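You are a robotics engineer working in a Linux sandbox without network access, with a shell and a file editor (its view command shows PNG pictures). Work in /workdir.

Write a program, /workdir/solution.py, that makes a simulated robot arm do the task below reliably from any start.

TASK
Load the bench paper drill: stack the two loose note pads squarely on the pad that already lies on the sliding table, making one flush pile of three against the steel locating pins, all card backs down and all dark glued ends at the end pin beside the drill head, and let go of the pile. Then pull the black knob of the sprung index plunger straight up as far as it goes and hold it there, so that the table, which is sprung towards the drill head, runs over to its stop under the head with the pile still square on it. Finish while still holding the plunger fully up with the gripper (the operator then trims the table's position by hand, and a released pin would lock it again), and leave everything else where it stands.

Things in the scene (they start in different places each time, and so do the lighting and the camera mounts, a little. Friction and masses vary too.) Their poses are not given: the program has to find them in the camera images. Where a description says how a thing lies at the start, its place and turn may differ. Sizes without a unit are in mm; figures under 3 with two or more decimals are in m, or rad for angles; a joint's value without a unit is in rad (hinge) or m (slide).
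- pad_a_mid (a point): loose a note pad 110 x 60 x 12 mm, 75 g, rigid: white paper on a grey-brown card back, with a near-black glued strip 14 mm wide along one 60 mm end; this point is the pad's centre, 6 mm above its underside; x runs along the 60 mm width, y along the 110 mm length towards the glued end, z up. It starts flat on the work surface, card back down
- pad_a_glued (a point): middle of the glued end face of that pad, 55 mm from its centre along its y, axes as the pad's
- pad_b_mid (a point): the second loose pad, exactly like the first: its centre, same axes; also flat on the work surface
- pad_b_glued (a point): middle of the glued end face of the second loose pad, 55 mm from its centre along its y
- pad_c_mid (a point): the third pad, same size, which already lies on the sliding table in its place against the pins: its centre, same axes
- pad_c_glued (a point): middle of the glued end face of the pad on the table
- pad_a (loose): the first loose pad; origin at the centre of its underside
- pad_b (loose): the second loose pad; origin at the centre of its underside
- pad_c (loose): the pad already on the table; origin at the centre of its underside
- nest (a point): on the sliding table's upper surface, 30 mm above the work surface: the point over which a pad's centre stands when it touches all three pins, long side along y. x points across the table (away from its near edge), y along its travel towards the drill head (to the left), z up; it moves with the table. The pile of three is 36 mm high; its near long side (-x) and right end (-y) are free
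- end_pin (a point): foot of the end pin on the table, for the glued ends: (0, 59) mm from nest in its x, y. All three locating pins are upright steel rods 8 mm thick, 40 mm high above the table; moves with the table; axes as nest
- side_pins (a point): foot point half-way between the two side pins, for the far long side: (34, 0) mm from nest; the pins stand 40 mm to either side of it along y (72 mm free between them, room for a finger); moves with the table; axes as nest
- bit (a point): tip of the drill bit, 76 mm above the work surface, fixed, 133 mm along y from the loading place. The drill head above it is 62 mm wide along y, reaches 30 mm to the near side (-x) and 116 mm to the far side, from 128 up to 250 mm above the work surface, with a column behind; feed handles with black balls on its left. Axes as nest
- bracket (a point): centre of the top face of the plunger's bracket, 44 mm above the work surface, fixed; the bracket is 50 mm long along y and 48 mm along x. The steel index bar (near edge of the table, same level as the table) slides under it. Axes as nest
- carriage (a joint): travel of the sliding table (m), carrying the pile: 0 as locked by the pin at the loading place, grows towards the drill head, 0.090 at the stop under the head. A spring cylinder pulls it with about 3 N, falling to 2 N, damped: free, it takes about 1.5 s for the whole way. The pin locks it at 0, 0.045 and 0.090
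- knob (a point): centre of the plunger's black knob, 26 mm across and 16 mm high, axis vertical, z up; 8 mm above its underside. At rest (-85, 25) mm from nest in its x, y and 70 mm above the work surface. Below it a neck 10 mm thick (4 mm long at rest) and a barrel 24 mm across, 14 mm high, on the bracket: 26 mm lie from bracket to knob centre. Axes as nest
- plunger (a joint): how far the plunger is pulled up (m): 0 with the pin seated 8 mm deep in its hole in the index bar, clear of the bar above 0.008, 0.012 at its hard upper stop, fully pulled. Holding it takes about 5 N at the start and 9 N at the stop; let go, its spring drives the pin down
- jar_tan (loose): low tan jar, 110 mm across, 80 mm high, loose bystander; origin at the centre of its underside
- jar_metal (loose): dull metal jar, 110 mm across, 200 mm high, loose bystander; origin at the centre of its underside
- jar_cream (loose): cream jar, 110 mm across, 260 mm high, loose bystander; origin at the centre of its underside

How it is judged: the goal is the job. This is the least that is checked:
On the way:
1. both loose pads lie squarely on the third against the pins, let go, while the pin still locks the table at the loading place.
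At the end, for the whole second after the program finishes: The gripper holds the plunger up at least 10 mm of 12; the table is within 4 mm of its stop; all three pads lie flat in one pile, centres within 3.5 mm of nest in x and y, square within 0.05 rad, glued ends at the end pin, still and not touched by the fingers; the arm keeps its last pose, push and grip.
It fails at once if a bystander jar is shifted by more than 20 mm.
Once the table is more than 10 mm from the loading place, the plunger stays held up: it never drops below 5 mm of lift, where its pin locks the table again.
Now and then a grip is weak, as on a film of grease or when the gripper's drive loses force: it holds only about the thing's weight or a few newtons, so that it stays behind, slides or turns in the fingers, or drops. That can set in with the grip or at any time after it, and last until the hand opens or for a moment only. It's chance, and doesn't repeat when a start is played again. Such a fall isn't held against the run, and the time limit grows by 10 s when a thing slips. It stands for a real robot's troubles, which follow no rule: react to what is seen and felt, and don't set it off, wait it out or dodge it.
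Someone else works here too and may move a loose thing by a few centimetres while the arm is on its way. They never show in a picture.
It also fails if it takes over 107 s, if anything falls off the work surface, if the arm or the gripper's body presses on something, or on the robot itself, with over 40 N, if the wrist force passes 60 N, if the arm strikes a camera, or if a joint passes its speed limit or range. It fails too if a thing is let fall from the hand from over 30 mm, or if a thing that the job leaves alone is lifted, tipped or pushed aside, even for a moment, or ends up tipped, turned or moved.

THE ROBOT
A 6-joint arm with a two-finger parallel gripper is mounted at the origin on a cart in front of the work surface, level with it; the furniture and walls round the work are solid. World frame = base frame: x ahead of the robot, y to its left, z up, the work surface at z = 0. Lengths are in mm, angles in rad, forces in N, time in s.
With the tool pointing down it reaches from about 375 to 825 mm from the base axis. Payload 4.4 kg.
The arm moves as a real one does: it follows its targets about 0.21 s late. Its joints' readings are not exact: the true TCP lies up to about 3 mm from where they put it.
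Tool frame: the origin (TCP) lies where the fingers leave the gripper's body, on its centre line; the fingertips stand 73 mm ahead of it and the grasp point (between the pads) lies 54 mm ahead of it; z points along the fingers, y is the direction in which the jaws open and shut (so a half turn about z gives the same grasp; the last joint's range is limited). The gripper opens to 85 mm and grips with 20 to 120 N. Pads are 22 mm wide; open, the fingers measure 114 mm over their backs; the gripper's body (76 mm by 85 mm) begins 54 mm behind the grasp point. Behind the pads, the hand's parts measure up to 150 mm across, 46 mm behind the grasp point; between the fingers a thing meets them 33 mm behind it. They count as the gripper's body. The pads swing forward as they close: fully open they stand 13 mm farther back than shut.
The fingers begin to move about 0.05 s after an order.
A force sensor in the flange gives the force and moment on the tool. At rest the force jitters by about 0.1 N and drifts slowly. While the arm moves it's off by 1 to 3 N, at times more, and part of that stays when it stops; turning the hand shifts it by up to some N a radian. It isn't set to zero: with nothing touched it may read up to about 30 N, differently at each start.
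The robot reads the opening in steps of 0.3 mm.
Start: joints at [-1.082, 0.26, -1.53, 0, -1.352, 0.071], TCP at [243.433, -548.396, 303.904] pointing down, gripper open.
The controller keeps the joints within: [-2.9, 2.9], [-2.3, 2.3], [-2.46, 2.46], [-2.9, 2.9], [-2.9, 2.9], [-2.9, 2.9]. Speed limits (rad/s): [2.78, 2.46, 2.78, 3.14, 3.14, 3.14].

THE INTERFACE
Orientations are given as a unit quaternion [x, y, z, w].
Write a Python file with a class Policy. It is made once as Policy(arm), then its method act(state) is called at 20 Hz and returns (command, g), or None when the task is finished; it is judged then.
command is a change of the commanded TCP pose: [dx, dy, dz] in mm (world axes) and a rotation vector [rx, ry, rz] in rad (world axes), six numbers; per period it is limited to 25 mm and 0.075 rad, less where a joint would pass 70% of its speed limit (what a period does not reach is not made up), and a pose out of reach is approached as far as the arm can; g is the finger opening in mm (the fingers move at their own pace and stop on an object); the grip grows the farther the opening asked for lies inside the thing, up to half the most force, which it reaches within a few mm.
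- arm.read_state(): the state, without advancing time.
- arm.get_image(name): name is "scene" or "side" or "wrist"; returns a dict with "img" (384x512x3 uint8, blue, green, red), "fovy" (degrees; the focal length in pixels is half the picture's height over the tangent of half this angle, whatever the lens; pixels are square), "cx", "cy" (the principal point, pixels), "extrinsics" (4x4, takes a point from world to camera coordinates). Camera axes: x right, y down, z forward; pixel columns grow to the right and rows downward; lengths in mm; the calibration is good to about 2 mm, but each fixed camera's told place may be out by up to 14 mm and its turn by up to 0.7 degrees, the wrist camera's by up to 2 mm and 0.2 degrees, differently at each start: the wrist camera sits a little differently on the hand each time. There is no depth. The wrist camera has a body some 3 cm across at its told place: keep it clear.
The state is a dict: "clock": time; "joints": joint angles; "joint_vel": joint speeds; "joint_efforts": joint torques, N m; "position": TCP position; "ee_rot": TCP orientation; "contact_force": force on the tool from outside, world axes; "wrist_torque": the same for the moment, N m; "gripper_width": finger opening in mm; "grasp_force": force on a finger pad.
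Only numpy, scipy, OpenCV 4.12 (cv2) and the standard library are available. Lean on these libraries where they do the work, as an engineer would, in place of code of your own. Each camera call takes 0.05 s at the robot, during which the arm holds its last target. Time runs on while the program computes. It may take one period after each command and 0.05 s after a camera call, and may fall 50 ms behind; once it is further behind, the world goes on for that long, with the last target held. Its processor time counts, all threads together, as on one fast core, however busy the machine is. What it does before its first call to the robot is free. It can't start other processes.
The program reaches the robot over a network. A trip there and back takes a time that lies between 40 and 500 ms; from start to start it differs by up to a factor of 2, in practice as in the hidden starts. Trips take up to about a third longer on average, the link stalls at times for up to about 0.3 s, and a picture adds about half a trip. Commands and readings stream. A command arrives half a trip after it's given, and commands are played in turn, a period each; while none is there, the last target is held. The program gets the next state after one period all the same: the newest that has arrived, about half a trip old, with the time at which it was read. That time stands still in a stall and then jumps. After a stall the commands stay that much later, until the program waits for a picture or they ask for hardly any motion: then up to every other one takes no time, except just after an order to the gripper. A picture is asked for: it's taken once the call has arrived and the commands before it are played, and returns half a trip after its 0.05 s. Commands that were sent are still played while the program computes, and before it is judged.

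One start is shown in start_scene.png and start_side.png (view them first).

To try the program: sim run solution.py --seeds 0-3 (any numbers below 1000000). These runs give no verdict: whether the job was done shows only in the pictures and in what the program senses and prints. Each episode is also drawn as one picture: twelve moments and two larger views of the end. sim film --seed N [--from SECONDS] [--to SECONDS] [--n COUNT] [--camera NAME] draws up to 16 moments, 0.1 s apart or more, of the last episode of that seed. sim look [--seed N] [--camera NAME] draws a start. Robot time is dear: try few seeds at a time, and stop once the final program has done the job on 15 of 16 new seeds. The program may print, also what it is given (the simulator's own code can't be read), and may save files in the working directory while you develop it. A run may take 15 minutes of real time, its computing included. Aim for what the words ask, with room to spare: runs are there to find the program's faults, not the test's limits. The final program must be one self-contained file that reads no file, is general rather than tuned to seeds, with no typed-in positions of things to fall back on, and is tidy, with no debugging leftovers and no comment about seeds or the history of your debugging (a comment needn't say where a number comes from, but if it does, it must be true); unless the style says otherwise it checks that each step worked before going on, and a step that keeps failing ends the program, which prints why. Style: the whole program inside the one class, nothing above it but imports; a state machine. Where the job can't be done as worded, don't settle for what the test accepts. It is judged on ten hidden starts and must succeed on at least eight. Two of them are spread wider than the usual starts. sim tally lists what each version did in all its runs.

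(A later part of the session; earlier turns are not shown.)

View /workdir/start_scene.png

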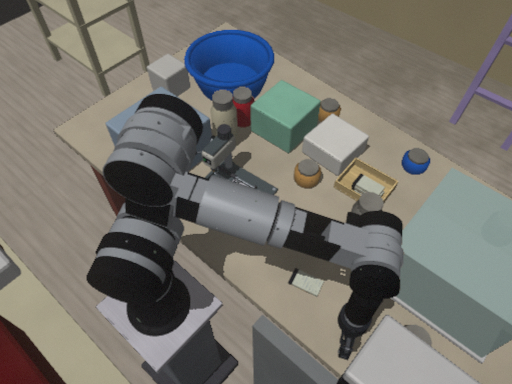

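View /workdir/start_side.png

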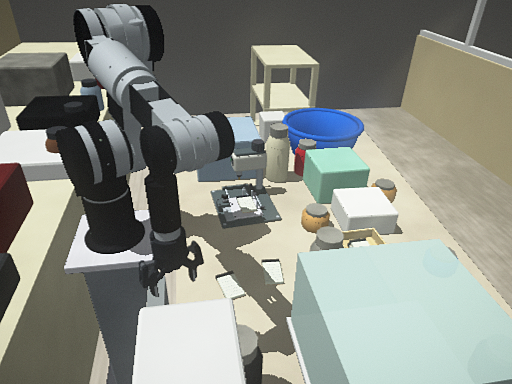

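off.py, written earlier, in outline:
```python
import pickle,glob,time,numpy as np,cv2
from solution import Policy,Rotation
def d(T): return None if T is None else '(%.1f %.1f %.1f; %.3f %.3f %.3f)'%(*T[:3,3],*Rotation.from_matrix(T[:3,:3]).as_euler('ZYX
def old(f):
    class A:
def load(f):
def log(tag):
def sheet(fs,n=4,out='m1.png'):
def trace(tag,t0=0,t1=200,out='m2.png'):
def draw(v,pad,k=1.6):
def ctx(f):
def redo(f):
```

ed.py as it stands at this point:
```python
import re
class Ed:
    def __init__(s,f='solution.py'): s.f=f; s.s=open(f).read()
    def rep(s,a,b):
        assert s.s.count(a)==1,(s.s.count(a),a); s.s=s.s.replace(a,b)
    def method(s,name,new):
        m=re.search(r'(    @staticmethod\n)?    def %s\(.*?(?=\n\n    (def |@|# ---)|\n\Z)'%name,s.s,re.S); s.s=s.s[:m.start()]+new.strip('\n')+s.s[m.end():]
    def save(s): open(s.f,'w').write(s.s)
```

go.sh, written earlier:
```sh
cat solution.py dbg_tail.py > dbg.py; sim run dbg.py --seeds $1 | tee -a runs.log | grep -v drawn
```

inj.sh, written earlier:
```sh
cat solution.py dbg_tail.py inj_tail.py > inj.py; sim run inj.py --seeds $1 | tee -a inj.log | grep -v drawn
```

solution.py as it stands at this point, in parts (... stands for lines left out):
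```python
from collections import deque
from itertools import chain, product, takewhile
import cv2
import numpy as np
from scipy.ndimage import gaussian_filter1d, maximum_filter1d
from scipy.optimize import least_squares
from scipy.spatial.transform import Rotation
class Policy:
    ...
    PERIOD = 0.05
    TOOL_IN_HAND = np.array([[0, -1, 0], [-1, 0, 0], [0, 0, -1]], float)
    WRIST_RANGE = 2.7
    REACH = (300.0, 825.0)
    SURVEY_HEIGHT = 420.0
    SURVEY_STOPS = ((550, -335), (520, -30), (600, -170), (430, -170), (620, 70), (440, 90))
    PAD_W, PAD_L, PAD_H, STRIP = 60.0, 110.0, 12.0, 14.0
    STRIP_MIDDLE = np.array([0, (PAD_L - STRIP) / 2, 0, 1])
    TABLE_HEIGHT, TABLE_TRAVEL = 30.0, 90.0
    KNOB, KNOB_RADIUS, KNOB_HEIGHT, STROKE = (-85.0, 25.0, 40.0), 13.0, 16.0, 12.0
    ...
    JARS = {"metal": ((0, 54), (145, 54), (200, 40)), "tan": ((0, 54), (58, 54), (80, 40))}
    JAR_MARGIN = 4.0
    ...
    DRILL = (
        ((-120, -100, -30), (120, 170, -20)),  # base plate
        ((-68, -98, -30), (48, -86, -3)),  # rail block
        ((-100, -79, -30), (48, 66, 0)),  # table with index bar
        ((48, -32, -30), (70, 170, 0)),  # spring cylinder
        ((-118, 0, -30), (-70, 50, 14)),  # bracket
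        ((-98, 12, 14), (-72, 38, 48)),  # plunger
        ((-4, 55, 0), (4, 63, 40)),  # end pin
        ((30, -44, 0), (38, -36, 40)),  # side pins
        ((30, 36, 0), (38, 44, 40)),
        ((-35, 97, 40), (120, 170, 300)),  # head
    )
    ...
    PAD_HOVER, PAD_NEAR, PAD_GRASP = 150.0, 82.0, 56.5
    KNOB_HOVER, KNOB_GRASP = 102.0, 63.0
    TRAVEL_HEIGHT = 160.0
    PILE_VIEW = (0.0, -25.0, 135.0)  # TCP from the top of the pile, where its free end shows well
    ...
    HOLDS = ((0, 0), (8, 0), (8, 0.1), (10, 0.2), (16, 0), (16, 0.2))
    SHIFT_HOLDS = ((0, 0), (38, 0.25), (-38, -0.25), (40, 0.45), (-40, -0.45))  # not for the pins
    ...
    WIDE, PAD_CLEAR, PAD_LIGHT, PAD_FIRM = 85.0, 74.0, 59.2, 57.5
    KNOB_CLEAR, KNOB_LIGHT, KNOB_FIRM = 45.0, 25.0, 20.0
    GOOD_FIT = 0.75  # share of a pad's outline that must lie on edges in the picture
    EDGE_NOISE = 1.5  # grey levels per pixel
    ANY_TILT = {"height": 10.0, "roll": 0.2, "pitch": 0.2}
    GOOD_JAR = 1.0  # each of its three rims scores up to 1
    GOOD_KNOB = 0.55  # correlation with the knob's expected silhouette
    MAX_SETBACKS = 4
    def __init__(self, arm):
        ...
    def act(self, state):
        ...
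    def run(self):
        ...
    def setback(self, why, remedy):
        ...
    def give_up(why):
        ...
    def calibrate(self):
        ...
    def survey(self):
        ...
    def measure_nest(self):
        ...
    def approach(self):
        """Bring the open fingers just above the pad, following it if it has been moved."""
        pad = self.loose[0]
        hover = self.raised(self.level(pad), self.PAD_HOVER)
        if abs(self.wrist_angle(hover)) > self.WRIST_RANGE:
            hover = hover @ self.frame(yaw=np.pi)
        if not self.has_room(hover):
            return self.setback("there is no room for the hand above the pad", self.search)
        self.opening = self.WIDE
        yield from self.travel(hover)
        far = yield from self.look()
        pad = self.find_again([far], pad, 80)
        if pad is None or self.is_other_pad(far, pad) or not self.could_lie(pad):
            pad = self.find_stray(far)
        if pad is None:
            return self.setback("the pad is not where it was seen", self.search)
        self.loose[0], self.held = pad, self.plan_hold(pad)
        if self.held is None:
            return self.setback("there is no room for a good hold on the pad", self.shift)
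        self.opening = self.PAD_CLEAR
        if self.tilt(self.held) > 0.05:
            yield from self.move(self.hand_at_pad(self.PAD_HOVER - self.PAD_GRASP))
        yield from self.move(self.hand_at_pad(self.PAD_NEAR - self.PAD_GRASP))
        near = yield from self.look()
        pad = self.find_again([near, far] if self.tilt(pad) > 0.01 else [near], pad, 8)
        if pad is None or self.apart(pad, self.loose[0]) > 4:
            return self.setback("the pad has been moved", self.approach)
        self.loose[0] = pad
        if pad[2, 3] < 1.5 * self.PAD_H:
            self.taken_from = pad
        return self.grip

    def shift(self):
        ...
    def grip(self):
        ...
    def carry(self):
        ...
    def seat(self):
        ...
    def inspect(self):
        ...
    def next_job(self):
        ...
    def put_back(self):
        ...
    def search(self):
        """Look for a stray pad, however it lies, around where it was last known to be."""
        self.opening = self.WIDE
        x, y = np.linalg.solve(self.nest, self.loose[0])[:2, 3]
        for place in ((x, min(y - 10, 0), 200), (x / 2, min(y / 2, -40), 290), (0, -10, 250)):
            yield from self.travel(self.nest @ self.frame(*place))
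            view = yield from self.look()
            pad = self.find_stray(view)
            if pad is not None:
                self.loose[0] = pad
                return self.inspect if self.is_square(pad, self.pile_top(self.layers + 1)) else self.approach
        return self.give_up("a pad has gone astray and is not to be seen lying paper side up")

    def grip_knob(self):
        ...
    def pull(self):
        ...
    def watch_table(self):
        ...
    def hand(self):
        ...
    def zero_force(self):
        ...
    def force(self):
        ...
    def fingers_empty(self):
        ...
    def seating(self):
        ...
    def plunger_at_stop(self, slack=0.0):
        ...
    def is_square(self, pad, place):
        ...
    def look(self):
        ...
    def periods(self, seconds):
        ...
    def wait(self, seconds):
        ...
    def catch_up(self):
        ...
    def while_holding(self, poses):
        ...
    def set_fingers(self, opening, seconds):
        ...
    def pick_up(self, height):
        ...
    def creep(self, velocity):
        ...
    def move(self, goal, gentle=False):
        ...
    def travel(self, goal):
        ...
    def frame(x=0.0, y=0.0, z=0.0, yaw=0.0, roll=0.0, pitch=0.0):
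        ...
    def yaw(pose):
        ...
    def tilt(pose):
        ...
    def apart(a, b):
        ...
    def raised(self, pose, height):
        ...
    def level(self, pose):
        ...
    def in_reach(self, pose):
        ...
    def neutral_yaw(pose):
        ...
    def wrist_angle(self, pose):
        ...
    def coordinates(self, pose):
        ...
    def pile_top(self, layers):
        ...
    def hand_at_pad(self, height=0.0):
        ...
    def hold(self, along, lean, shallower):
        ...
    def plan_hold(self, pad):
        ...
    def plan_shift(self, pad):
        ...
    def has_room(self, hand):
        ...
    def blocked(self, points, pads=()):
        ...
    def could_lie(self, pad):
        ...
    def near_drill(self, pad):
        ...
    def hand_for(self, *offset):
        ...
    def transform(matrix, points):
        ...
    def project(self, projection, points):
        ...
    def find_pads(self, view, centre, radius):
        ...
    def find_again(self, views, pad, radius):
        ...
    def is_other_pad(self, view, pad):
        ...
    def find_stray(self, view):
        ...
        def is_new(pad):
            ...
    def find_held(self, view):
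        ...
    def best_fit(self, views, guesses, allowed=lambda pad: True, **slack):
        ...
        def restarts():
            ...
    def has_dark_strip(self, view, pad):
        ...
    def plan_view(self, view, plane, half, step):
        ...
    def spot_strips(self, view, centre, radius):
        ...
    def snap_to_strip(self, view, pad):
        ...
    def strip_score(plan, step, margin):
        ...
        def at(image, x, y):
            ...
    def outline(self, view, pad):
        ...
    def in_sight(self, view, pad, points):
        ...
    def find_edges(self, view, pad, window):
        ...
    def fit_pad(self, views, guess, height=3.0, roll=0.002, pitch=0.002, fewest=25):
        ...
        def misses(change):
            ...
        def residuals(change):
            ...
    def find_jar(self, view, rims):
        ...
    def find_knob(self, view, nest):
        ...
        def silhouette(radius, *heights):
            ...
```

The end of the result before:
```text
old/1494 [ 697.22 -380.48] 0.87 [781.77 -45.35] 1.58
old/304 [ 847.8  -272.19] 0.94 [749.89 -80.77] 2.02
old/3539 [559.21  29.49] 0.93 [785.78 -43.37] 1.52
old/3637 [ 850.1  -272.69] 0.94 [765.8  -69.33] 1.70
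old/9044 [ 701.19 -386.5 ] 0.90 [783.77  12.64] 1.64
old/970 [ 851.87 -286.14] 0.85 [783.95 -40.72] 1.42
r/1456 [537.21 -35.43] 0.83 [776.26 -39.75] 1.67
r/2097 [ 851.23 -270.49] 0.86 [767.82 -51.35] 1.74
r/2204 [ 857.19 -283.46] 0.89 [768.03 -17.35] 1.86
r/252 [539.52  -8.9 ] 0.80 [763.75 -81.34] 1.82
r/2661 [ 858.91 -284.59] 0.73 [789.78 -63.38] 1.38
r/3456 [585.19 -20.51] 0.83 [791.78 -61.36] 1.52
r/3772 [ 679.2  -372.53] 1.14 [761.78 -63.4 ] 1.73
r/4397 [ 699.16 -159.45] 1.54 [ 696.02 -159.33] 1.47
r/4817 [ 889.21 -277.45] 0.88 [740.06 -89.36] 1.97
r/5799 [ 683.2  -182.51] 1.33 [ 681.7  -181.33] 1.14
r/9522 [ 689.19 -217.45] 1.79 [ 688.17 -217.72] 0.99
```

```bash
cd /workdir; export OMP_NUM_THREADS=1 OPENBLAS_NUM_THREADS=1; python3 - <<'E'
from off import *
v=ctx('r/9522/03.pkl'); P.hand_in_camera=np.linalg.inv(P.frame(-9,-79,71)); pad=P.frame(600,-200,12,0); P.loose=[pad]
for name in P.JARS:
  for gap in (12,25):
    out=[]
    for a in np.radians(np.arange(-90,91,22.5)):
        u=np.array([np.cos(a),np.sin(a)]); r=next(r for r in range(60,200) if np.linalg.norm(np.maximum(np.abs(r*u)-(30,55),0))>55+gap)
        P.jars={name:(pad[:2,3]+r*u,2)}; t=time.time()
        out.append('hold' if P.plan_hold(pad) is not None else ('shift' if P.plan_shift(pad) else 'NONE')+'%.1f'%(time.time()-t)); out[-1]+='' if P.has_room(P.raised(pad,150)) else '(nohover)'
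    print(name,gap,out)
E
cat > inj_tail.py <<'E'

_Q=Policy
class Policy(_Q):
    a=b=0
    def find_held(s,v):
        if s.lab=='carry' and not s.a: s.a=1; return None
        return _Q.find_held(s,v)
    def act(s,st):
        r=_Q.act(s,st)
        if s.lab=='pull' and s.b<2: s.b=1; return r[0],27.5
        if s.b==1: s.b=2
        return r
E
bash go.sh 17; bash inj.sh 18
```

```text
metal 12 ['hold', 'hold', 'hold', 'hold(nohover)', 'NONE0.1(nohover)', 'shift0.0(nohover)', 'hold', 'hold', 'hold']
metal 25 ['hold', 'hold', 'hold', 'hold(nohover)', 'shift0.0(nohover)', 'shift0.0(nohover)', 'hold', 'hold', 'hold']
tan 12 ['hold', 'hold', 'hold', 'hold', 'NONE0.1', 'shift0.0', 'hold', 'hold', 'hold']
tan 25 ['hold', 'hold', 'hold', 'hold', 'shift0.0', 'shift0.0', 'hold', 'hold', 'hold']
seed 17: ran (71.17 s, 3.88 s of it while the program computed)
  peaks (forces smoothed over 0.04 s; joint_speed as a share of its limit): {'wrist_N': 23.62, 'joint_speed': 0.34}
  printed:
    TAG r/9522
    0.0 calibrate | 
    0.5 survey | #0 #1 knob [-84.   27.5] metal [ 709.19 -401.45] 1.5 tan [ 689.19 -217.45] 1.8 nest (589.5 42.9 30.0; -0.058 0.000 0.000) ['(586.5 -152.5 12.0; -0.595 0.000 0.000)', '(449.7 -329.2 12.0; 0.395 0.000 0.000)']
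    7.9 measure_nest | #2 q0.99/1 
    12.4 approach | #3 q0.97/10 #4 q1.00/1 (585.4 -151.9 12.7; -0.590 0.000 0.000)
    17.6 grip | #5 held (0.1 -15.1 -62.0; -0.002 0.000 0.201) gf 41
    21.7 carry | #6 held (-0.0 -15.5 -61.7; -0.003 0.001 0.202) gf 41
    25.0 seat | gap,push [-1.42 -2.02  0.61] [11.79  9.99  4.87] 
    33.0 inspect | #7 q1.00/1 off (1.1 1.0 -0.1; -0.001 0.000 0.000) 
    35.5 approach | #8 q1.00/1 #9 q0.98/1 (450.9 -330.2 12.9; 0.396 0.000 0.000)
    40.6 grip | #10 held (0.2 0.8 -58.3; -0.003 0.000 0.002) gf 43
    44.8 carry | #11 held (0.1 0.6 -58.1; -0.004 -0.000 0.002) gf 43
    48.7 seat | gap,push [-1.47 -1.56  0.97] [10.66  7.47  5.83] 
    55.5 inspect | #12 q1.00/1 off (0.9 0.9 0.1; -0.001 0.000 0.000) 
    57.9 grip_knob | #13 knob [-84.25  26.  ] 
    63.7 pull | lift 12.5 [  8.33   0.51 -14.04]
    68.2 watch_table | #14 (-0.2 88.9 36.0; -0.000 0.000 0.000) q1.00 Done: the pile is under the drill head and the plunger is held at its stop
    lift 12.6 [ 11.29   0.92 -21.01]
1 run
seed 18: ran (91.09 s, 4.17 s of it while the program computed)
  peaks (forces smoothed over 0.04 s; joint_speed as a share of its limit): {'wrist_N': 21.94, 'joint_speed': 0.44}; upsets: ['pad_a was moved 35 mm at 15.6 s']
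  printed:
    TAG r/4120
    0.0 calibrate | 
    0.3 survey | #0 #1 knob [-85.25  27.75] metal [ 676.93 -393.63] 1.4 tan [748.03 -73.36] 2.1 nest (519.3 121.7 30.0; -0.174 0.000 0.000) ['(538.6 -260.1 12.0; -1.095 0.000 0.000)', '(348.2 -342.3 12.0; 0.428 0.000 0.000)']
    7.5 measure_nest | #2 q1.00/1 
    11.8 approach | #3 q0.98/1 #4 q1.00/1 (539.8 -260.9 12.8; -1.093 0.000 0.000)
    16.3 grip | #5 held (-0.5 0.0 -57.9; -0.003 0.000 0.000) gf 44
    20.1 carry | #6 23.7 s: the pad turned in the fingers; trying again
    held (-0.5 0.0 -57.9; -0.003 0.000 0.000) gf 44
    23.7 put_back | 
    29.9 approach | #7 q1.00/1 #8 q1.00/1 (539.7 -260.4 13.0; -1.094 0.000 0.000)
    33.2 grip | #9 held (-0.5 0.4 -57.8; -0.003 -0.000 0.000) gf 44
    37.1 carry | #10 held (-0.5 0.3 -57.7; -0.004 -0.000 0.001) gf 44
    40.7 seat | gap,push [-0.59 -1.56  0.96] [6.5  9.46 5.16] 
    48.5 inspect | #11 q1.00/1 off (0.4 0.7 0.0; -0.001 0.000 0.000) 
    50.6 approach | #12 q0.99/4 #13 q0.98/1 (378.6 -328.1 13.1; 0.430 0.000 0.000)
    55.4 grip | #14 held (-0.5 0.5 -57.8; -0.002 -0.000 0.002) gf 43
    59.3 carry | #15 held (-0.4 0.4 -57.7; -0.002 -0.000 0.002) gf 43
    63.1 seat | gap,push [-0.75 -1.33  0.99] [6.48 7.45 5.44] 
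    70.1 inspect | #16 q1.00/1 off (0.5 0.9 -0.1; -0.001 0.000 0.000) 
    72.2 grip_knob | #17 knob [-84.75  25.75] 
    77.6 pull | 78.7 s: the plunger did not come up to its stop; trying again
    lift 4.4 [-0.29 -0.34  0.34]
    78.7 grip_knob | #18 knob [-84.75  25.75] 
    83.8 pull | lift 12.5 [  7.86  -0.54 -13.81]
    88.5 watch_table | #19 (-0.3 88.9 36.0; -0.002 0.000 0.000) q1.00 Done: the pile is under the drill head and the plunger is held at its stop
    lift 12.6 [  9.78   0.29 -19.51]
1 run
```

```bash
cd /workdir; python3 - <<'E'
from ed import Ed
e=Ed()
e.rep('''        hover = self.raised(self.level(pad), self.PAD_HOVER)
        if abs(self.wrist_angle(hover)) > self.WRIST_RANGE:
            hover = hover @ self.frame(yaw=np.pi)
        if not self.has_room(hover):
''','''        hovers = (self.level(pad) @ self.frame(aside, 0, self.PAD_HOVER, flip)
                  for flip in (0, np.pi) for aside in (0, -30, 30))
        hover = next(filter(self.has_room, hovers), None)
        if hover is None:
''')
e.rep('''        for place in ((x, min(y - 10, 0), 200), (x / 2, min(y / 2, -40), 290), (0, -10, 250)):
            yield from self.travel(self.nest @ self.frame(*place))
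''','''        places = ((x, min(y - 10, 0), 200), (x / 2, min(y / 2, -40), 290), (0, -10, 250))
        for viewpoint in filter(self.has_room, (self.nest @ self.frame(*place) for place in places)):
            yield from self.travel(viewpoint)
''')
e.save()
E
cat > inj_tail.py <<'E'

_Q=Policy
class Policy(_Q):
    WRIST_RANGE=2.1
    a=0
    def plan_hold(s,pad):
        if s.layers==2 and not s.a: s.a=1; s.jars['metal']=((pad@[110,0,0,1])[:2],2)
        return _Q.plan_hold(s,pad)
E
bash inj.sh 18; cat solution.py
```

```text
seed 18: ran (70.7 s, 4.35 s of it while the program computed)
  peaks (forces smoothed over 0.04 s; joint_speed as a share of its limit): {'wrist_N': 22.02, 'joint_speed': 0.45}; upsets: ['pad_a was moved 35 mm at 17.4 s']
  printed:
    TAG r/4120
    0.0 calibrate | 
    0.3 survey | #0 #1 knob [-85.25  27.75] metal [ 676.93 -393.63] 1.4 tan [748.   -73.36] 2.1 nest (519.3 121.7 30.0; -0.174 0.000 0.000) ['(538.6 -260.1 12.0; -1.095 0.000 0.000)', '(348.2 -342.3 12.0; 0.428 0.000 0.000)']
    7.2 measure_nest | #2 q1.00/1 
    11.5 approach | #3 q1.00/1 16.2 s: there is no room for a good hold on the pad; trying again
    (536.9 -263.9 13.2; -1.093 0.000 0.000)
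    16.2 shift | 
    23.2 approach | #4 q1.00/1 #5 q0.98/1 (551.5 -290.7 12.7; -0.295 0.000 0.000)
    29.9 grip | #6 held (-0.6 0.5 -58.0; -0.002 0.000 0.002) gf 43
    33.8 carry | #7 held (-0.5 0.4 -57.8; -0.000 0.000 0.001) gf 43
    37.4 seat | gap,push [-0.62 -1.39  0.99] [8.23 8.95 5.95] 
    44.9 inspect | #8 q1.00/1 off (0.4 0.7 0.2; -0.001 0.000 0.000) 
    47.0 approach | #9 q0.97/7 50.0 s: there is no room for a good hold on the pad; trying again
    (378.6 -328.5 13.4; 0.430 0.000 0.000)
    50.0 shift | 
    57.5 approach | #10 q0.98/2 59.5 s: there is no room for a good hold on the pad; trying again
    (379.0 -328.0 13.6; 0.417 0.000 0.000)
    59.5 shift | 
    67.0 approach | #11 q0.95/10 Giving up: there is no room for a good hold on the pad, 4 times
    (379.1 -327.6 13.4; 0.406 0.000 0.000)
1 run
from collections import deque
from itertools import chain, product, takewhile

import cv2
import numpy as np
from scipy.ndimage import gaussian_filter1d, maximum_filter1d
from scipy.optimize import least_squares
from scipy.spatial.transform import Rotation


class Policy:
    """Stacks two note pads on the paper drill's table, then holds the index plunger up.

    A state machine: each state is a generator that yields one hand pose per period and
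    returns the next state, or None to finish.

        calibrate > survey > measure_nest > (approach > grip > carry > seat > inspect) twice
                  > grip_knob > pull > watch_table
        after a slip: put_back > search, or search alone, then approach again

    Poses are 4x4 matrices in mm. A pad's frame has the task's axes and lies in the middle of
    its top face. The hand's frame lies at the TCP with the axes of a pad held in it: x along
    the jaws' travel, z up, the camera on the -y side and so away from the drill head.
    """

    PERIOD = 0.05
    TOOL_IN_HAND = np.array([[0, -1, 0], [-1, 0, 0], [0, 0, -1]], float)
    WRIST_RANGE = 2.7
    REACH = (300.0, 825.0)
    SURVEY_HEIGHT = 420.0
    SURVEY_STOPS = ((550, -335), (520, -30), (600, -170), (430, -170), (620, 70), (440, 90))

    PAD_W, PAD_L, PAD_H, STRIP = 60.0, 110.0, 12.0, 14.0
    STRIP_MIDDLE = np.array([0, (PAD_L - STRIP) / 2, 0, 1])
    TABLE_HEIGHT, TABLE_TRAVEL = 30.0, 90.0
    KNOB, KNOB_RADIUS, KNOB_HEIGHT, STROKE = (-85.0, 25.0, 40.0), 13.0, 16.0, 12.0
    # The jars that may stand among the pads: height and radius of foot, shoulder and lid.
    JARS = {"metal": ((0, 54), (145, 54), (200, 40)), "tan": ((0, 54), (58, 54), (80, 40))}
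    JAR_MARGIN = 4.0
    # The drill's parts as boxes in the nest's frame: lowest corner, highest corner.
    DRILL = (
        ((-120, -100, -30), (120, 170, -20)),  # base plate
        ((-68, -98, -30), (48, -86, -3)),  # rail block
        ((-100, -79, -30), (48, 66, 0)),  # table with index bar
        ((48, -32, -30), (70, 170, 0)),  # spring cylinder
        ((-118, 0, -30), (-70, 50, 14)),  # bracket
        ((-98, 12, 14), (-72, 38, 48)),  # plunger
        ((-4, 55, 0), (4, 63, 40)),  # end pin
        ((30, -44, 0), (38, -36, 40)),  # side pins
        ((30, 36, 0), (38, 44, 40)),
        ((-35, 97, 40), (120, 170, 300)),  # head
    )

    # Heights of the TCP: over a pad's top face, over the knob's centre, over the work surface.
    PAD_HOVER, PAD_NEAR, PAD_GRASP = 150.0, 82.0, 56.5
    KNOB_HOVER, KNOB_GRASP = 102.0, 63.0
    TRAVEL_HEIGHT = 160.0
    PILE_VIEW = (0.0, -25.0, 135.0)  # TCP from the top of the pile, where its free end shows well

    # Ways to hold a pad, best first: fingers' offset and hand's lean towards the glued end.
    HOLDS = ((0, 0), (8, 0), (8, 0.1), (10, 0.2), (16, 0), (16, 0.2))
    SHIFT_HOLDS = ((0, 0), (38, 0.25), (-38, -0.25), (40, 0.45), (-40, -0.45))  # not for the pins

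    # Finger openings; the grip grows with how far an opening lies inside the thing.
    WIDE, PAD_CLEAR, PAD_LIGHT, PAD_FIRM = 85.0, 74.0, 59.2, 57.5
    KNOB_CLEAR, KNOB_LIGHT, KNOB_FIRM = 45.0, 25.0, 20.0

    GOOD_FIT = 0.75  # share of a pad's outline that must lie on edges in the picture
    EDGE_NOISE = 1.5  # grey levels per pixel
    ANY_TILT = {"height": 10.0, "roll": 0.2, "pitch": 0.2}
    GOOD_JAR = 1.0  # each of its three rims scores up to 1
    GOOD_KNOB = 0.55  # correlation with the knob's expected silhouette
    MAX_SETBACKS = 4

    def __init__(self, arm):
        self.arm = arm
        self.state = None  # newest reading
        self.target = None  # commanded hand pose
        self.opening = self.WIDE
        self.recent_forces = deque(maxlen=6)
        self.force_zero = np.zeros(3)
        self.hand_in_camera = None
        self.nest = None
        self.jars = {}  # name: (place, score of its best sighting)
        self.loose = []  # pads still to be stacked, the current one first
        self.layers = 1  # pads in the finished part of the pile
        self.taken_from = None  # where the current pad last lay on the work surface
        self.held = None  # pose of the gripped pad in the hand
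        self.jaw_middle = 0.0  # where the wrist camera sees the jaws' middle, along hand x
        self.knob_rest = None  # height of the hand when it took the knob
        self.setbacks = {}
        self.machine = self.run()

    def act(self, state):
        self.state = state
        self.recent_forces.append(state["contact_force"])
        if self.target is None:
            self.target = self.hand()
        goal = next(self.machine, None)
        if goal is None:
            return None
        shift = goal[:3, 3] - self.target[:3, 3]
        turn = Rotation.from_matrix(goal[:3, :3] @ self.target[:3, :3].T).as_rotvec()
        self.target = goal
        return np.r_[shift, turn], self.opening

    def run(self):
        step = self.calibrate
        while step is not None:
            step = yield from step()

    def setback(self, why, remedy):
        """The state that deals with a failed step, or None if that step keeps failing."""
        self.setbacks[why] = self.setbacks.get(why, 0) + 1
        if self.setbacks[why] >= self.MAX_SETBACKS:
            return self.give_up(f"{why}, {self.MAX_SETBACKS} times")
        print(f"{self.state['clock']:.1f} s: {why}; trying again")
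        return remedy

    @staticmethod
    def give_up(why):
        print(f"Giving up: {why}")

    # ------------------------------------------------------------------ states

    def calibrate(self):
        """With the arm still at rest, note where the wrist camera sits on the hand."""
        extrinsics = np.array(self.arm.get_image("wrist")["extrinsics"])
        yield self.target
        self.hand_in_camera = extrinsics @ self.hand()
        return self.survey

    def survey(self):
        """Scan the bench from above until the nest and both loose pads have been seen."""
        pads, nest = [], None
        for stop in self.SURVEY_STOPS:
            yield from self.move(self.frame(*stop, self.SURVEY_HEIGHT))
            view = yield from self.look()
            for name, rims in self.JARS.items():
                place, score = self.find_jar(view, rims)
                if score > (self.jars[name][1] if name in self.jars else self.GOOD_JAR):
                    self.jars[name] = place, score
            for pad in self.find_pads(view, (*stop, self.PAD_H), 300):
                if self.in_reach(pad) and all(self.apart(pad, p) > 50 for p in pads):
                    pads.append(pad)
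            for pad in self.find_pads(view, (*stop, self.TABLE_HEIGHT + self.PAD_H), 300):
                under = pad @ self.frame(z=-self.PAD_H)
                if self.in_reach(pad) and self.find_knob(view, under) is not None:
                    nest = under
                    break
            if nest is not None:
                self.nest = nest
                self.loose = [p for p in pads if not self.near_drill(p)]
                if len(self.loose) >= 2:
                    self.loose.sort(key=lambda p: self.apart(p, nest))
                    return self.measure_nest
        return self.setback("the drill's table and two loose pads were not found", self.survey)

    def measure_nest(self):
        """Take the nest's pose from a close view of the pad that lies in it."""
        yield from self.move(self.pile_top(1) @ self.frame(*self.PILE_VIEW))
        view = yield from self.look()
        pad = self.find_again([view], self.pile_top(1), 20)
        if pad is None:
            return self.setback("the pad on the table was not recognised", self.survey)
        self.nest = self.level(pad) @ self.frame(z=-self.PAD_H)
        return self.approach

    def approach(self):
        """Bring the open fingers just above the pad, following it if it has been moved."""
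        pad = self.loose[0]
        hovers = (self.level(pad) @ self.frame(aside, 0, self.PAD_HOVER, flip)
                  for flip in (0, np.pi) for aside in (0, -30, 30))
        hover = next(filter(self.has_room, hovers), None)
        if hover is None:
            return self.setback("there is no room for the hand above the pad", self.search)
        self.opening = self.WIDE
        yield from self.travel(hover)
        far = yield from self.look()
        pad = self.find_again([far], pad, 80)
        if pad is None or self.is_other_pad(far, pad) or not self.could_lie(pad):
            pad = self.find_stray(far)
        if pad is None:
            return self.setback("the pad is not where it was seen", self.search)
        self.loose[0], self.held = pad, self.plan_hold(pad)
        if self.held is None:
            return self.setback("there is no room for a good hold on the pad", self.shift)
        self.opening = self.PAD_CLEAR
        if self.tilt(self.held) > 0.05:
            yield from self.move(self.hand_at_pad(self.PAD_HOVER - self.PAD_GRASP))
        yield from self.move(self.hand_at_pad(self.PAD_NEAR - self.PAD_GRASP))
        near = yield from self.look()
        pad = self.find_again([near, far] if self.tilt(pad) > 0.01 else [near], pad, 8)
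        if pad is None or self.apart(pad, self.loose[0]) > 4:
            return self.setback("the pad has been moved", self.approach)
        self.loose[0] = pad
        if pad[2, 3] < 1.5 * self.PAD_H:
            self.taken_from = pad
        return self.grip

    def shift(self):
        """Move a hemmed-in or badly turned pad a little way, to where it can be held well."""
        plan = self.plan_shift(self.loose[0])
        if plan is None:
            if not self.near_drill(self.loose[0]):
                self.loose.reverse()  # the other pad may be what is in the way
            return self.approach
        self.held, goal = plan
        self.opening = self.PAD_CLEAR
        for height in (self.PAD_HOVER, self.PAD_NEAR):
            yield from self.move(self.hand_at_pad(height - self.PAD_GRASP))
        yield from self.pick_up(8)
        self.loose[0] = goal
        yield from self.move(self.hand_at_pad(8), gentle=True)
        yield from self.while_holding(self.move(self.hand_at_pad(4), gentle=True))
        yield from self.set_fingers(self.PAD_CLEAR, 0.5)
        yield from self.move(self.hand_at_pad(self.PAD_HOVER - self.PAD_GRASP))
        return self.approach

    def grip(self):
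        """Take the pad by its long sides and lift it a little to see that it comes along."""
        yield from self.pick_up(18)
        yield from self.set_fingers(self.PAD_FIRM, 0.15)
        view = yield from self.look()
        held = self.find_held(view)
        slip = None if held is None else np.linalg.solve(self.held, held)
        if slip is None or self.tilt(slip) > 0.1 or slip[2, 3] < -4.5:
            yield from self.while_holding(self.move(self.raised(self.target, -6), gentle=True))
            yield from self.set_fingers(self.WIDE, 0.4)
            return self.setback("the pad slipped as it was lifted", self.approach)
        self.held, self.jaw_middle = held, held[0, 3]
        return self.carry

    def carry(self):
        """Bring the pad over the pile and see how it now sits in the fingers."""
        over = self.hand_for(-16, -12, 0)
        over[2, 3] = self.TRAVEL_HEIGHT
        for pose in self.travel(over):
            if not self.fingers_empty():
                self.loose[0] = self.hand() @ self.held
            yield pose
        view = yield from self.look()
        if self.fingers_empty():
            return self.setback("the pad fell out of the fingers", self.search)
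        held = self.find_held(view)
        if held is None or self.tilt(held) > 0.23:
            return self.setback("the pad turned in the fingers", self.put_back)
        self.held = held
        return self.seat

    def seat(self):
        """Lower the pad beside the pins, slide it up against them, set it down, let go."""
        self.loose[0] = self.pile_top(self.layers + 1)
        # The elbow sticks when it reverses, which makes the hand dip. Coming down on a slant
        # towards the pins gets that over with while there is still room below the pad.
        yield from self.while_holding(self.move(self.hand_for(-5, -5, 12), gentle=True))
        yield from self.catch_up()
        self.zero_force()
        touching = np.zeros(2, bool)
        for _ in self.periods(7):
            gap, push = self.seating()
            pressing = push[:2] > 2.5 + 0.25 * np.abs(push[1::-1])  # more than the other pins' drag
            touching |= (pressing & (gap[:2] < 1)) | (push[:2] > 12) | (gap[:2] < -2)
            if touching.all() or push[2] > 20 or self.fingers_empty():
                break
            slide = np.clip(0.8 * gap[:2], 1.3, 3) * ~touching
            sink = np.clip(0.7 * (gap[2] - 1.5), 0, 4) * (push[2] < 3)
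            yield self.creep(np.r_[slide, -sink])
        for _ in self.periods(6):
            gap, push = self.seating()
            if push[2] > (4 if gap[2] < 1 else 10) or gap[2] < 0.4 or self.fingers_empty():
                break
            yield self.creep([0, 0, -1.2])
        yield from self.set_fingers(self.PAD_W + 2, 0.4)
        yield from self.set_fingers(self.PAD_CLEAR + 4, 0.3)
        yield from self.wait(0.1)
        return self.inspect

    def inspect(self):
        """Check that the pad just let go lies flat and square on the pile."""
        top = self.pile_top(self.layers + 1)
        yield from self.travel(top @ self.frame(*self.PILE_VIEW))
        view = yield from self.look()
< truncated lines 308-684 >
...orm(pixel - pile_strip) > 8 or self.could_lie(pad))

        rough = []
        for height in (self.PAD_H, self.TABLE_HEIGHT + self.PAD_H, self.pile_top(self.layers + 1)[2, 3] + 3):
            rough += list(filter(is_new, self.spot_strips(view, (*below, height), 170)))[:3]
        guesses = [pad @ swing for swing in swings for pad in rough]
        return self.best_fit([view], guesses, lambda pad: self.in_reach(pad) and self.could_lie(pad), **self.ANY_TILT)

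    def find_held(self, view):
        """The pose in the hand of the gripped pad, which may have slid or swung; or None."""
        if self.fingers_empty():
            return None
        expected = view["hand"] @ self.held
        from_pad = dict(view, hand=np.linalg.inv(self.held), projection=view["projection"] @ expected,
                        eye=np.linalg.solve(expected, view["eye"]))
        slip, support = self.fit_pad([from_pad], np.eye(4), fewest=18)
        if support < (self.GOOD_FIT if np.linalg.norm(slip[:3, 3]) < 0.7 else 0.88):
            guesses = [self.frame(z=drop, pitch=pitch) for pitch in (0, -0.08, 0.08, -0.16, 0.16) for drop in (0, -5)]
            slip = self.best_fit([from_pad], guesses, pitch=0.1, fewest=18)
        return None if slip is None else self.held @ slip

    def best_fit(self, views, guesses, allowed=lambda pad: True, **slack):
        """The best supported pad fitted from any guess, level if that fits as well; or None."""
        best, best_support = None, 0.0

        def restarts():
            # A near miss has usually caught on a shadow or a lower pad's edge beside the true one.
            for aside, nearer in ((0, -0.02), (0, 0.02), (2, 0), (-2, 0)):
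                if best_support > 0.55:
                    to_eye = (views[0]["eye"] - best @ self.STRIP_MIDDLE)[:3]
                    yield self.frame(*nearer * to_eye) @ best @ self.frame(aside)

        for guess in chain(guesses, restarts()):
            pad, support = self.fit_pad(views, guess, **slack)
            if support > best_support and self.has_dark_strip(views[0], pad) and allowed(pad):
                best, best_support = pad, support
            if support > 0.97:
                break
        if best_support < self.GOOD_FIT:
            return None
        if self.tilt(best) < 0.01:
            return self.level(best)
        flat, support = self.fit_pad(views, self.level(best), fewest=18)
        return self.level(flat) if self.tilt(best) < 0.1 and support > best_support - 0.08 else best

    def has_dark_strip(self, view, pad):
        """True if some of the pad's glued strip is in sight and much darker than its paper."""
        levels = []
        for rows, percentile in (((44, 47, 50), 30), (range(-45, 40, 10), 80)):
            points = np.array([(x, y, 0) for x in range(-24, 25, 8) for y in rows], float)
            points = points[self.in_sight(view, pad, points)]
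            if len(points) < 6:
                return False
            u, v = np.rint(self.project(view["projection"] @ pad, points)).astype(int).T
            levels.append(np.percentile(view["log"][v, u], percentile))
        return levels[1] - levels[0] > 0.9

    def plan_view(self, view, plane, half, step):
        """Log brightness resampled on a square of a plane, and the homography used."""
        n = int(half / step)
        grid = np.array([[step, 0, -n * step], [0, step, -n * step], [0, 0, 0], [0, 0, 1]])
        homography = view["projection"] @ plane @ grid
        plan = cv2.warpPerspective(view["log"], homography, (2 * n + 1, 2 * n + 1),
                                   flags=cv2.INTER_LINEAR | cv2.WARP_INVERSE_MAP,
                                   borderMode=cv2.BORDER_REPLICATE)
        return plan, homography

    def spot_strips(self, view, centre, radius):
        """Rough pad poses: places where a dark bar of the glued strip's size borders paper."""
        step, found, kept = 2.0, [], []
        for yaw in np.radians(np.arange(0, 360, 8)):
            plane = self.frame(*centre, yaw)
            plan, _ = self.plan_view(view, plane, radius + 70, step)
            score = self.strip_score(plan, step, int(70 / step))
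            peaks = (score == cv2.dilate(score, np.ones((15, 15), np.uint8))) & (score > 1.0)
            for cell in np.argwhere(peaks):
                y, x = (cell - len(score) // 2) * step
                found.append((score[tuple(cell)], plane, x, y))
        for _, plane, x, y in sorted(found, key=lambda f: -f[0])[:200]:
            pad = plane @ self.frame(x, y)
            if all(self.apart(pad, other) > 25 for other in kept) and self.has_dark_strip(view, pad):
                kept.append(pad)
            if len(kept) > 2 + radius / 40:
                break
        return [self.snap_to_strip(view, pad) for pad in kept]

    def snap_to_strip(self, view, pad):
        """Sharpen a rough pad pose by correlating its glued strip with a dark bar."""
        bar = np.pad(np.zeros((int(self.STRIP), int(self.PAD_W)), np.float32), 4, constant_values=0.7)
        bar[:4] = 1
        reach, matches = self.STRIP_MIDDLE[1], []
        for turn in np.linspace(-0.26, 0.26, 21):
            plane = pad @ self.frame(y=reach, yaw=turn)
            score = cv2.matchTemplate(self.plan_view(view, plane, 42, 1.0)[0][23:-23], bar, cv2.TM_CCOEFF)
            _, best, _, cell = cv2.minMaxLoc(score)
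            matches.append((best, plane, np.array(cell) - (np.array(score.shape[::-1]) - 1) / 2))
        _, plane, (x, y) = max(matches, key=lambda match: match[0])
        return plane @ self.frame(x, y - reach)

    @staticmethod
    def strip_score(plan, step, margin):
        """For each cell inside the margin, how well a pad centred there, along y, matches."""
        def at(image, x, y):
            row, column, size = margin + int(y / step), margin + int(x / step), len(plan) - 2 * margin
            return image[row:row + size, column:column + size]

        spot = cv2.blur(plan, (3, 3))
        across = (-24, -12, 12, 24)
        strip = np.array([at(spot, x, 48) for x in across])
        inner = np.sort(np.array([at(spot, x, 36) for x in across]) - strip, axis=0)[:2].mean(0)
        outer = (np.array([at(spot, x, 62) for x in across]) - strip).mean(0)
        ends = at(spot, -36, 48) - strip[0], at(spot, 36, 48) - strip[-1]
        paper = at(cv2.erode(spot, np.ones((41, 23), np.uint8)), 0, -6) - strip.min(0)
        rim = np.minimum([outer, *ends], 0.6)
        score = np.minimum(inner, 0.9) + 0.1 * inner + rim.sum(0) + rim.min(0) - 0.3 * np.ptp(strip, axis=0)
        return score * (paper > -0.2) * (inner > 0.2)

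    def outline(self, view, pad):
        """Short pieces of a pad's outline: middles, outward normals, whether they bound the strip."""
        w, l, h = self.PAD_W / 2, self.PAD_L / 2, self.PAD_H
        eye = np.linalg.solve(pad, view["eye"])
        pieces = []
        for x in np.linspace(-24, 24, 7):
            pieces += [(x, -l, 0, 0, -1, 0, False), (x, l - self.STRIP, 0, 0, -1, 0, True),
                       (x, l, -h * (eye[1] > l), 0, 1, 0, True)]
        for side in (-1, 1):
            pieces += [(side * w, y, 0, side, 0, 0, False) for y in np.linspace(-49, 35, 11)]
            pieces += [(side * w, y, -h * (side * eye[0] > w), side, 0, 0, True) for y in (45, 47, 49)]
        pieces = np.array(pieces, float)
        pieces = pieces[self.in_sight(view, pad, pieces[:, :3])]
        return pieces[:, :3], pieces[:, 3:6], pieces[:, 6] > 0

    def in_sight(self, view, pad, points):
        """Which points of a pad lie inside the picture and are not hidden by the fingers."""
        u, v = self.project(view["projection"] @ pad, points).T
        rows, columns = view["log"].shape
        inside = (u > 3) & (u < columns - 4) & (v > 3) & (v < rows - 6)
        in_hand = np.linalg.solve(view["hand"], pad)
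        eye = np.linalg.solve(view["hand"], view["eye"])[:3]
        x, y, z = np.linspace(self.transform(in_hand, points), eye, 100).T
        outwards = np.abs(x) - view["opening"] / 2
        finger = (outwards > -1) & (outwards < 12) & (np.abs(y) < 14) & (z > -70)
        linkage = (outwards > -4) & (outwards < 35) & (np.abs(y) < 21) & (z > -35) & (z < 5)
        return inside & ~(finger | linkage).any(1)

    def find_edges(self, view, pad, window):
        """Match each piece of the outline to an edge about `window` mm to either side of it.

        Returns the matched pieces' middles, a pixel on each edge, the edges' unit normals in the
        picture, and the number of pieces that should have shown (not so in glare or against the pile).
        """
        middle, normal, on_strip = self.outline(view, pad)
        if not len(middle):
            return middle, np.zeros((0, 2)), np.zeros((0, 2)), 0
        tangent = np.cross(normal, [0, 0, 1])
        across, along = np.linspace(-6.4, 6.4, 65), np.linspace(-3.5, 3.5, 8)
        points = (middle[:, None, None] + normal[:, None, None] * across[:, None, None]
                  + tangent[:, None, None] * along[:, None])
        projection = view["projection"] @ pad
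        pixels = self.project(projection, points).astype(np.float32)
        samples = cv2.remap(view["colour"], pixels.reshape(len(middle), -1, 2), None,
                            cv2.INTER_LINEAR, borderMode=cv2.BORDER_REPLICATE)
        profile = samples.reshape(points.shape).mean(2)
        spacing = np.median(np.linalg.norm(pixels[:, 1, 0] - pixels[:, 0, 0], axis=1))
        slope = gaussian_filter1d(profile, 0.5 / spacing, axis=1, order=1) / spacing
        brightness = profile.mean((1, 2))[:, None] + 20
        slope /= brightness[..., None]
        grey = slope.mean(2)
        tint = np.linalg.norm(slope - grey[..., None], axis=2)
        strength = np.where(on_strip[:, None], grey, np.hypot(grey, tint))
        crest = (strength >= np.roll(strength, 1, 1)) & (strength >= np.roll(strength, -1, 1))
        # Paper edges are faint: capping their strength keeps hard shadows from outbidding them.
        merit = np.sqrt(np.clip(strength, 0, np.where(on_strip, 1, 0.1)[:, None]))
        merit *= crest & (strength > np.maximum(0.012, self.EDGE_NOISE / brightness))
        # Where a side face shows, the top edge has the card's edge beyond it and none before it.
        to_eye = np.linalg.solve(pad, view["eye"])[:3] - middle
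        face = self.PAD_H * (to_eye * normal).sum(1) / (to_eye[:, 2] + self.PAD_H)
        for i in np.flatnonzero(~on_strip & (face * spacing > 0.4)):
            nearby = maximum_filter1d(merit[i], 5)
            beyond, before = (np.interp(across + shift, across, nearby, 0, 0) for shift in (face[i], -face[i]))
            merit[i] += (beyond - 1.5 * before) * (merit[i] > 0)
        merit *= np.exp(-0.5 * (across / window) ** 2)
        offset = across[merit.argmax(1)]
        matched = (merit.max(1) > 0) & (np.abs(offset) < 2.5 * window)
        u, v = self.project(projection, middle).astype(int).T
        glare = ~on_strip & (profile[:, np.abs(across) < 1.5].min((1, 2)) > 190)
        excused = ~matched & (glare | view["pile"][v, u])
        edge = (middle + normal * offset[:, None])[matched]
        pixel = self.project(projection, edge)
        square = (self.project(projection, edge + tangent[matched]) - pixel)[:, ::-1] * [1, -1]
        square /= np.linalg.norm(square, axis=1, keepdims=True)
        return middle[matched], pixel, square, np.sum(~excused)

    def fit_pad(self, views, guess, height=3.0, roll=0.002, pitch=0.002, fewest=25):
        """Fit a pad's outline to the pictures' edges; returns its pose and the share that fits.

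        `height`, `roll` and `pitch` say how far the fit may stray from the guess in these.
        The share counts at least `fewest` pieces, so a mostly hidden pad cannot fit well.
        """
        slack = np.array([30, 30, height, 1, roll, pitch])
        scale = np.array([1, 1, 1, 0.02, 0.02, 0.02])

        def misses(change):
            pad = guess @ self.frame(*change)
            return np.concatenate([((self.project(view["projection"] @ pad, middle) - pixel) * normal).sum(1)
                                   for view, (middle, pixel, normal, _) in zip(views, edges)])

        def residuals(change):
            miss = misses(change) / 0.5
            return np.r_[np.sign(miss) * np.sqrt(np.log1p(miss ** 2)), change / slack]

        change = np.zeros(6)
        for window in (2.5, 1.5, 1.0, 0.7):
            edges = [self.find_edges(view, guess @ self.frame(*change), window) for view in views]
            change = least_squares(residuals, change, x_scale=scale, ftol=1e-3, max_nfev=12).x
        sought = max(sum(edge[3] for edge in edges), fewest)
        return guess @ self.frame(*change), np.clip(1.5 - np.abs(misses(change)), 0, 1).sum() / sought

    def find_jar(self, view, rims):
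        """The place where the picture's edges best follow a jar's rims, and its score."""
        step, centre, score = 2.0, view["hand"][:2, 3], 0.0
        y, x = np.mgrid[-30:31, -30:31] * step
        for height, radius in rims:
            plan = cv2.GaussianBlur(self.plan_view(view, self.frame(*centre, height), 340, step)[0], (0, 0), 0.8)
            slope = cv2.Sobel(plan, -1, 1, 0) + 1j * cv2.Sobel(plan, -1, 0, 1)
            edge = slope ** 2 / (np.abs(slope) ** 2 + 0.04)  # doubled angle: either side may be darker
            ring = np.abs(np.hypot(x, y) - radius) < 3
            radial = ring * np.exp(2j * np.arctan2(y, x)) / ring.sum()
            score += cv2.filter2D(edge.real, -1, radial.real) + cv2.filter2D(edge.imag, -1, radial.imag)
        _, best, _, cell = cv2.minMaxLoc(score)
        return centre + (np.array(cell) - len(score) // 2) * step, best

    def find_knob(self, view, nest):
        """The knob's centre, from its black wall near where the nest puts it; or None."""
        step, radius, half = 0.25, self.KNOB_RADIUS, self.KNOB_HEIGHT / 2
        expected = nest @ self.frame(*self.KNOB)
        plan, homography = self.plan_view(view, expected, 32, step)
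        to_plan = np.linalg.solve(homography, view["projection"] @ expected)

        def silhouette(radius, *heights):
            rims = [(radius * np.cos(a), radius * np.sin(a), z)
                    for z in heights for a in np.linspace(0, 2 * np.pi, 40)]
            hull = cv2.convexHull(np.rint(self.project(to_plan, np.array(rims))).astype(np.int32))
            reach = int(7 / step)
            return cv2.fillConvexPoly(np.zeros_like(plan), hull, 1)[reach:-reach, reach:-reach]

        judged = silhouette(radius + 2.5, -half, half) - silhouette(radius - 1, half)
        plan = np.minimum(plan, np.percentile(plan, 2) + 0.7)
        score = cv2.matchTemplate(plan, -silhouette(radius, -half, half), cv2.TM_CCOEFF_NORMED, mask=judged)
        _, best, _, cell = cv2.minMaxLoc(np.nan_to_num(score, posinf=0, neginf=0))
        if best < self.GOOD_KNOB:
            return None
        return expected @ self.frame(*(np.array(cell) - len(score) // 2) * step)
```

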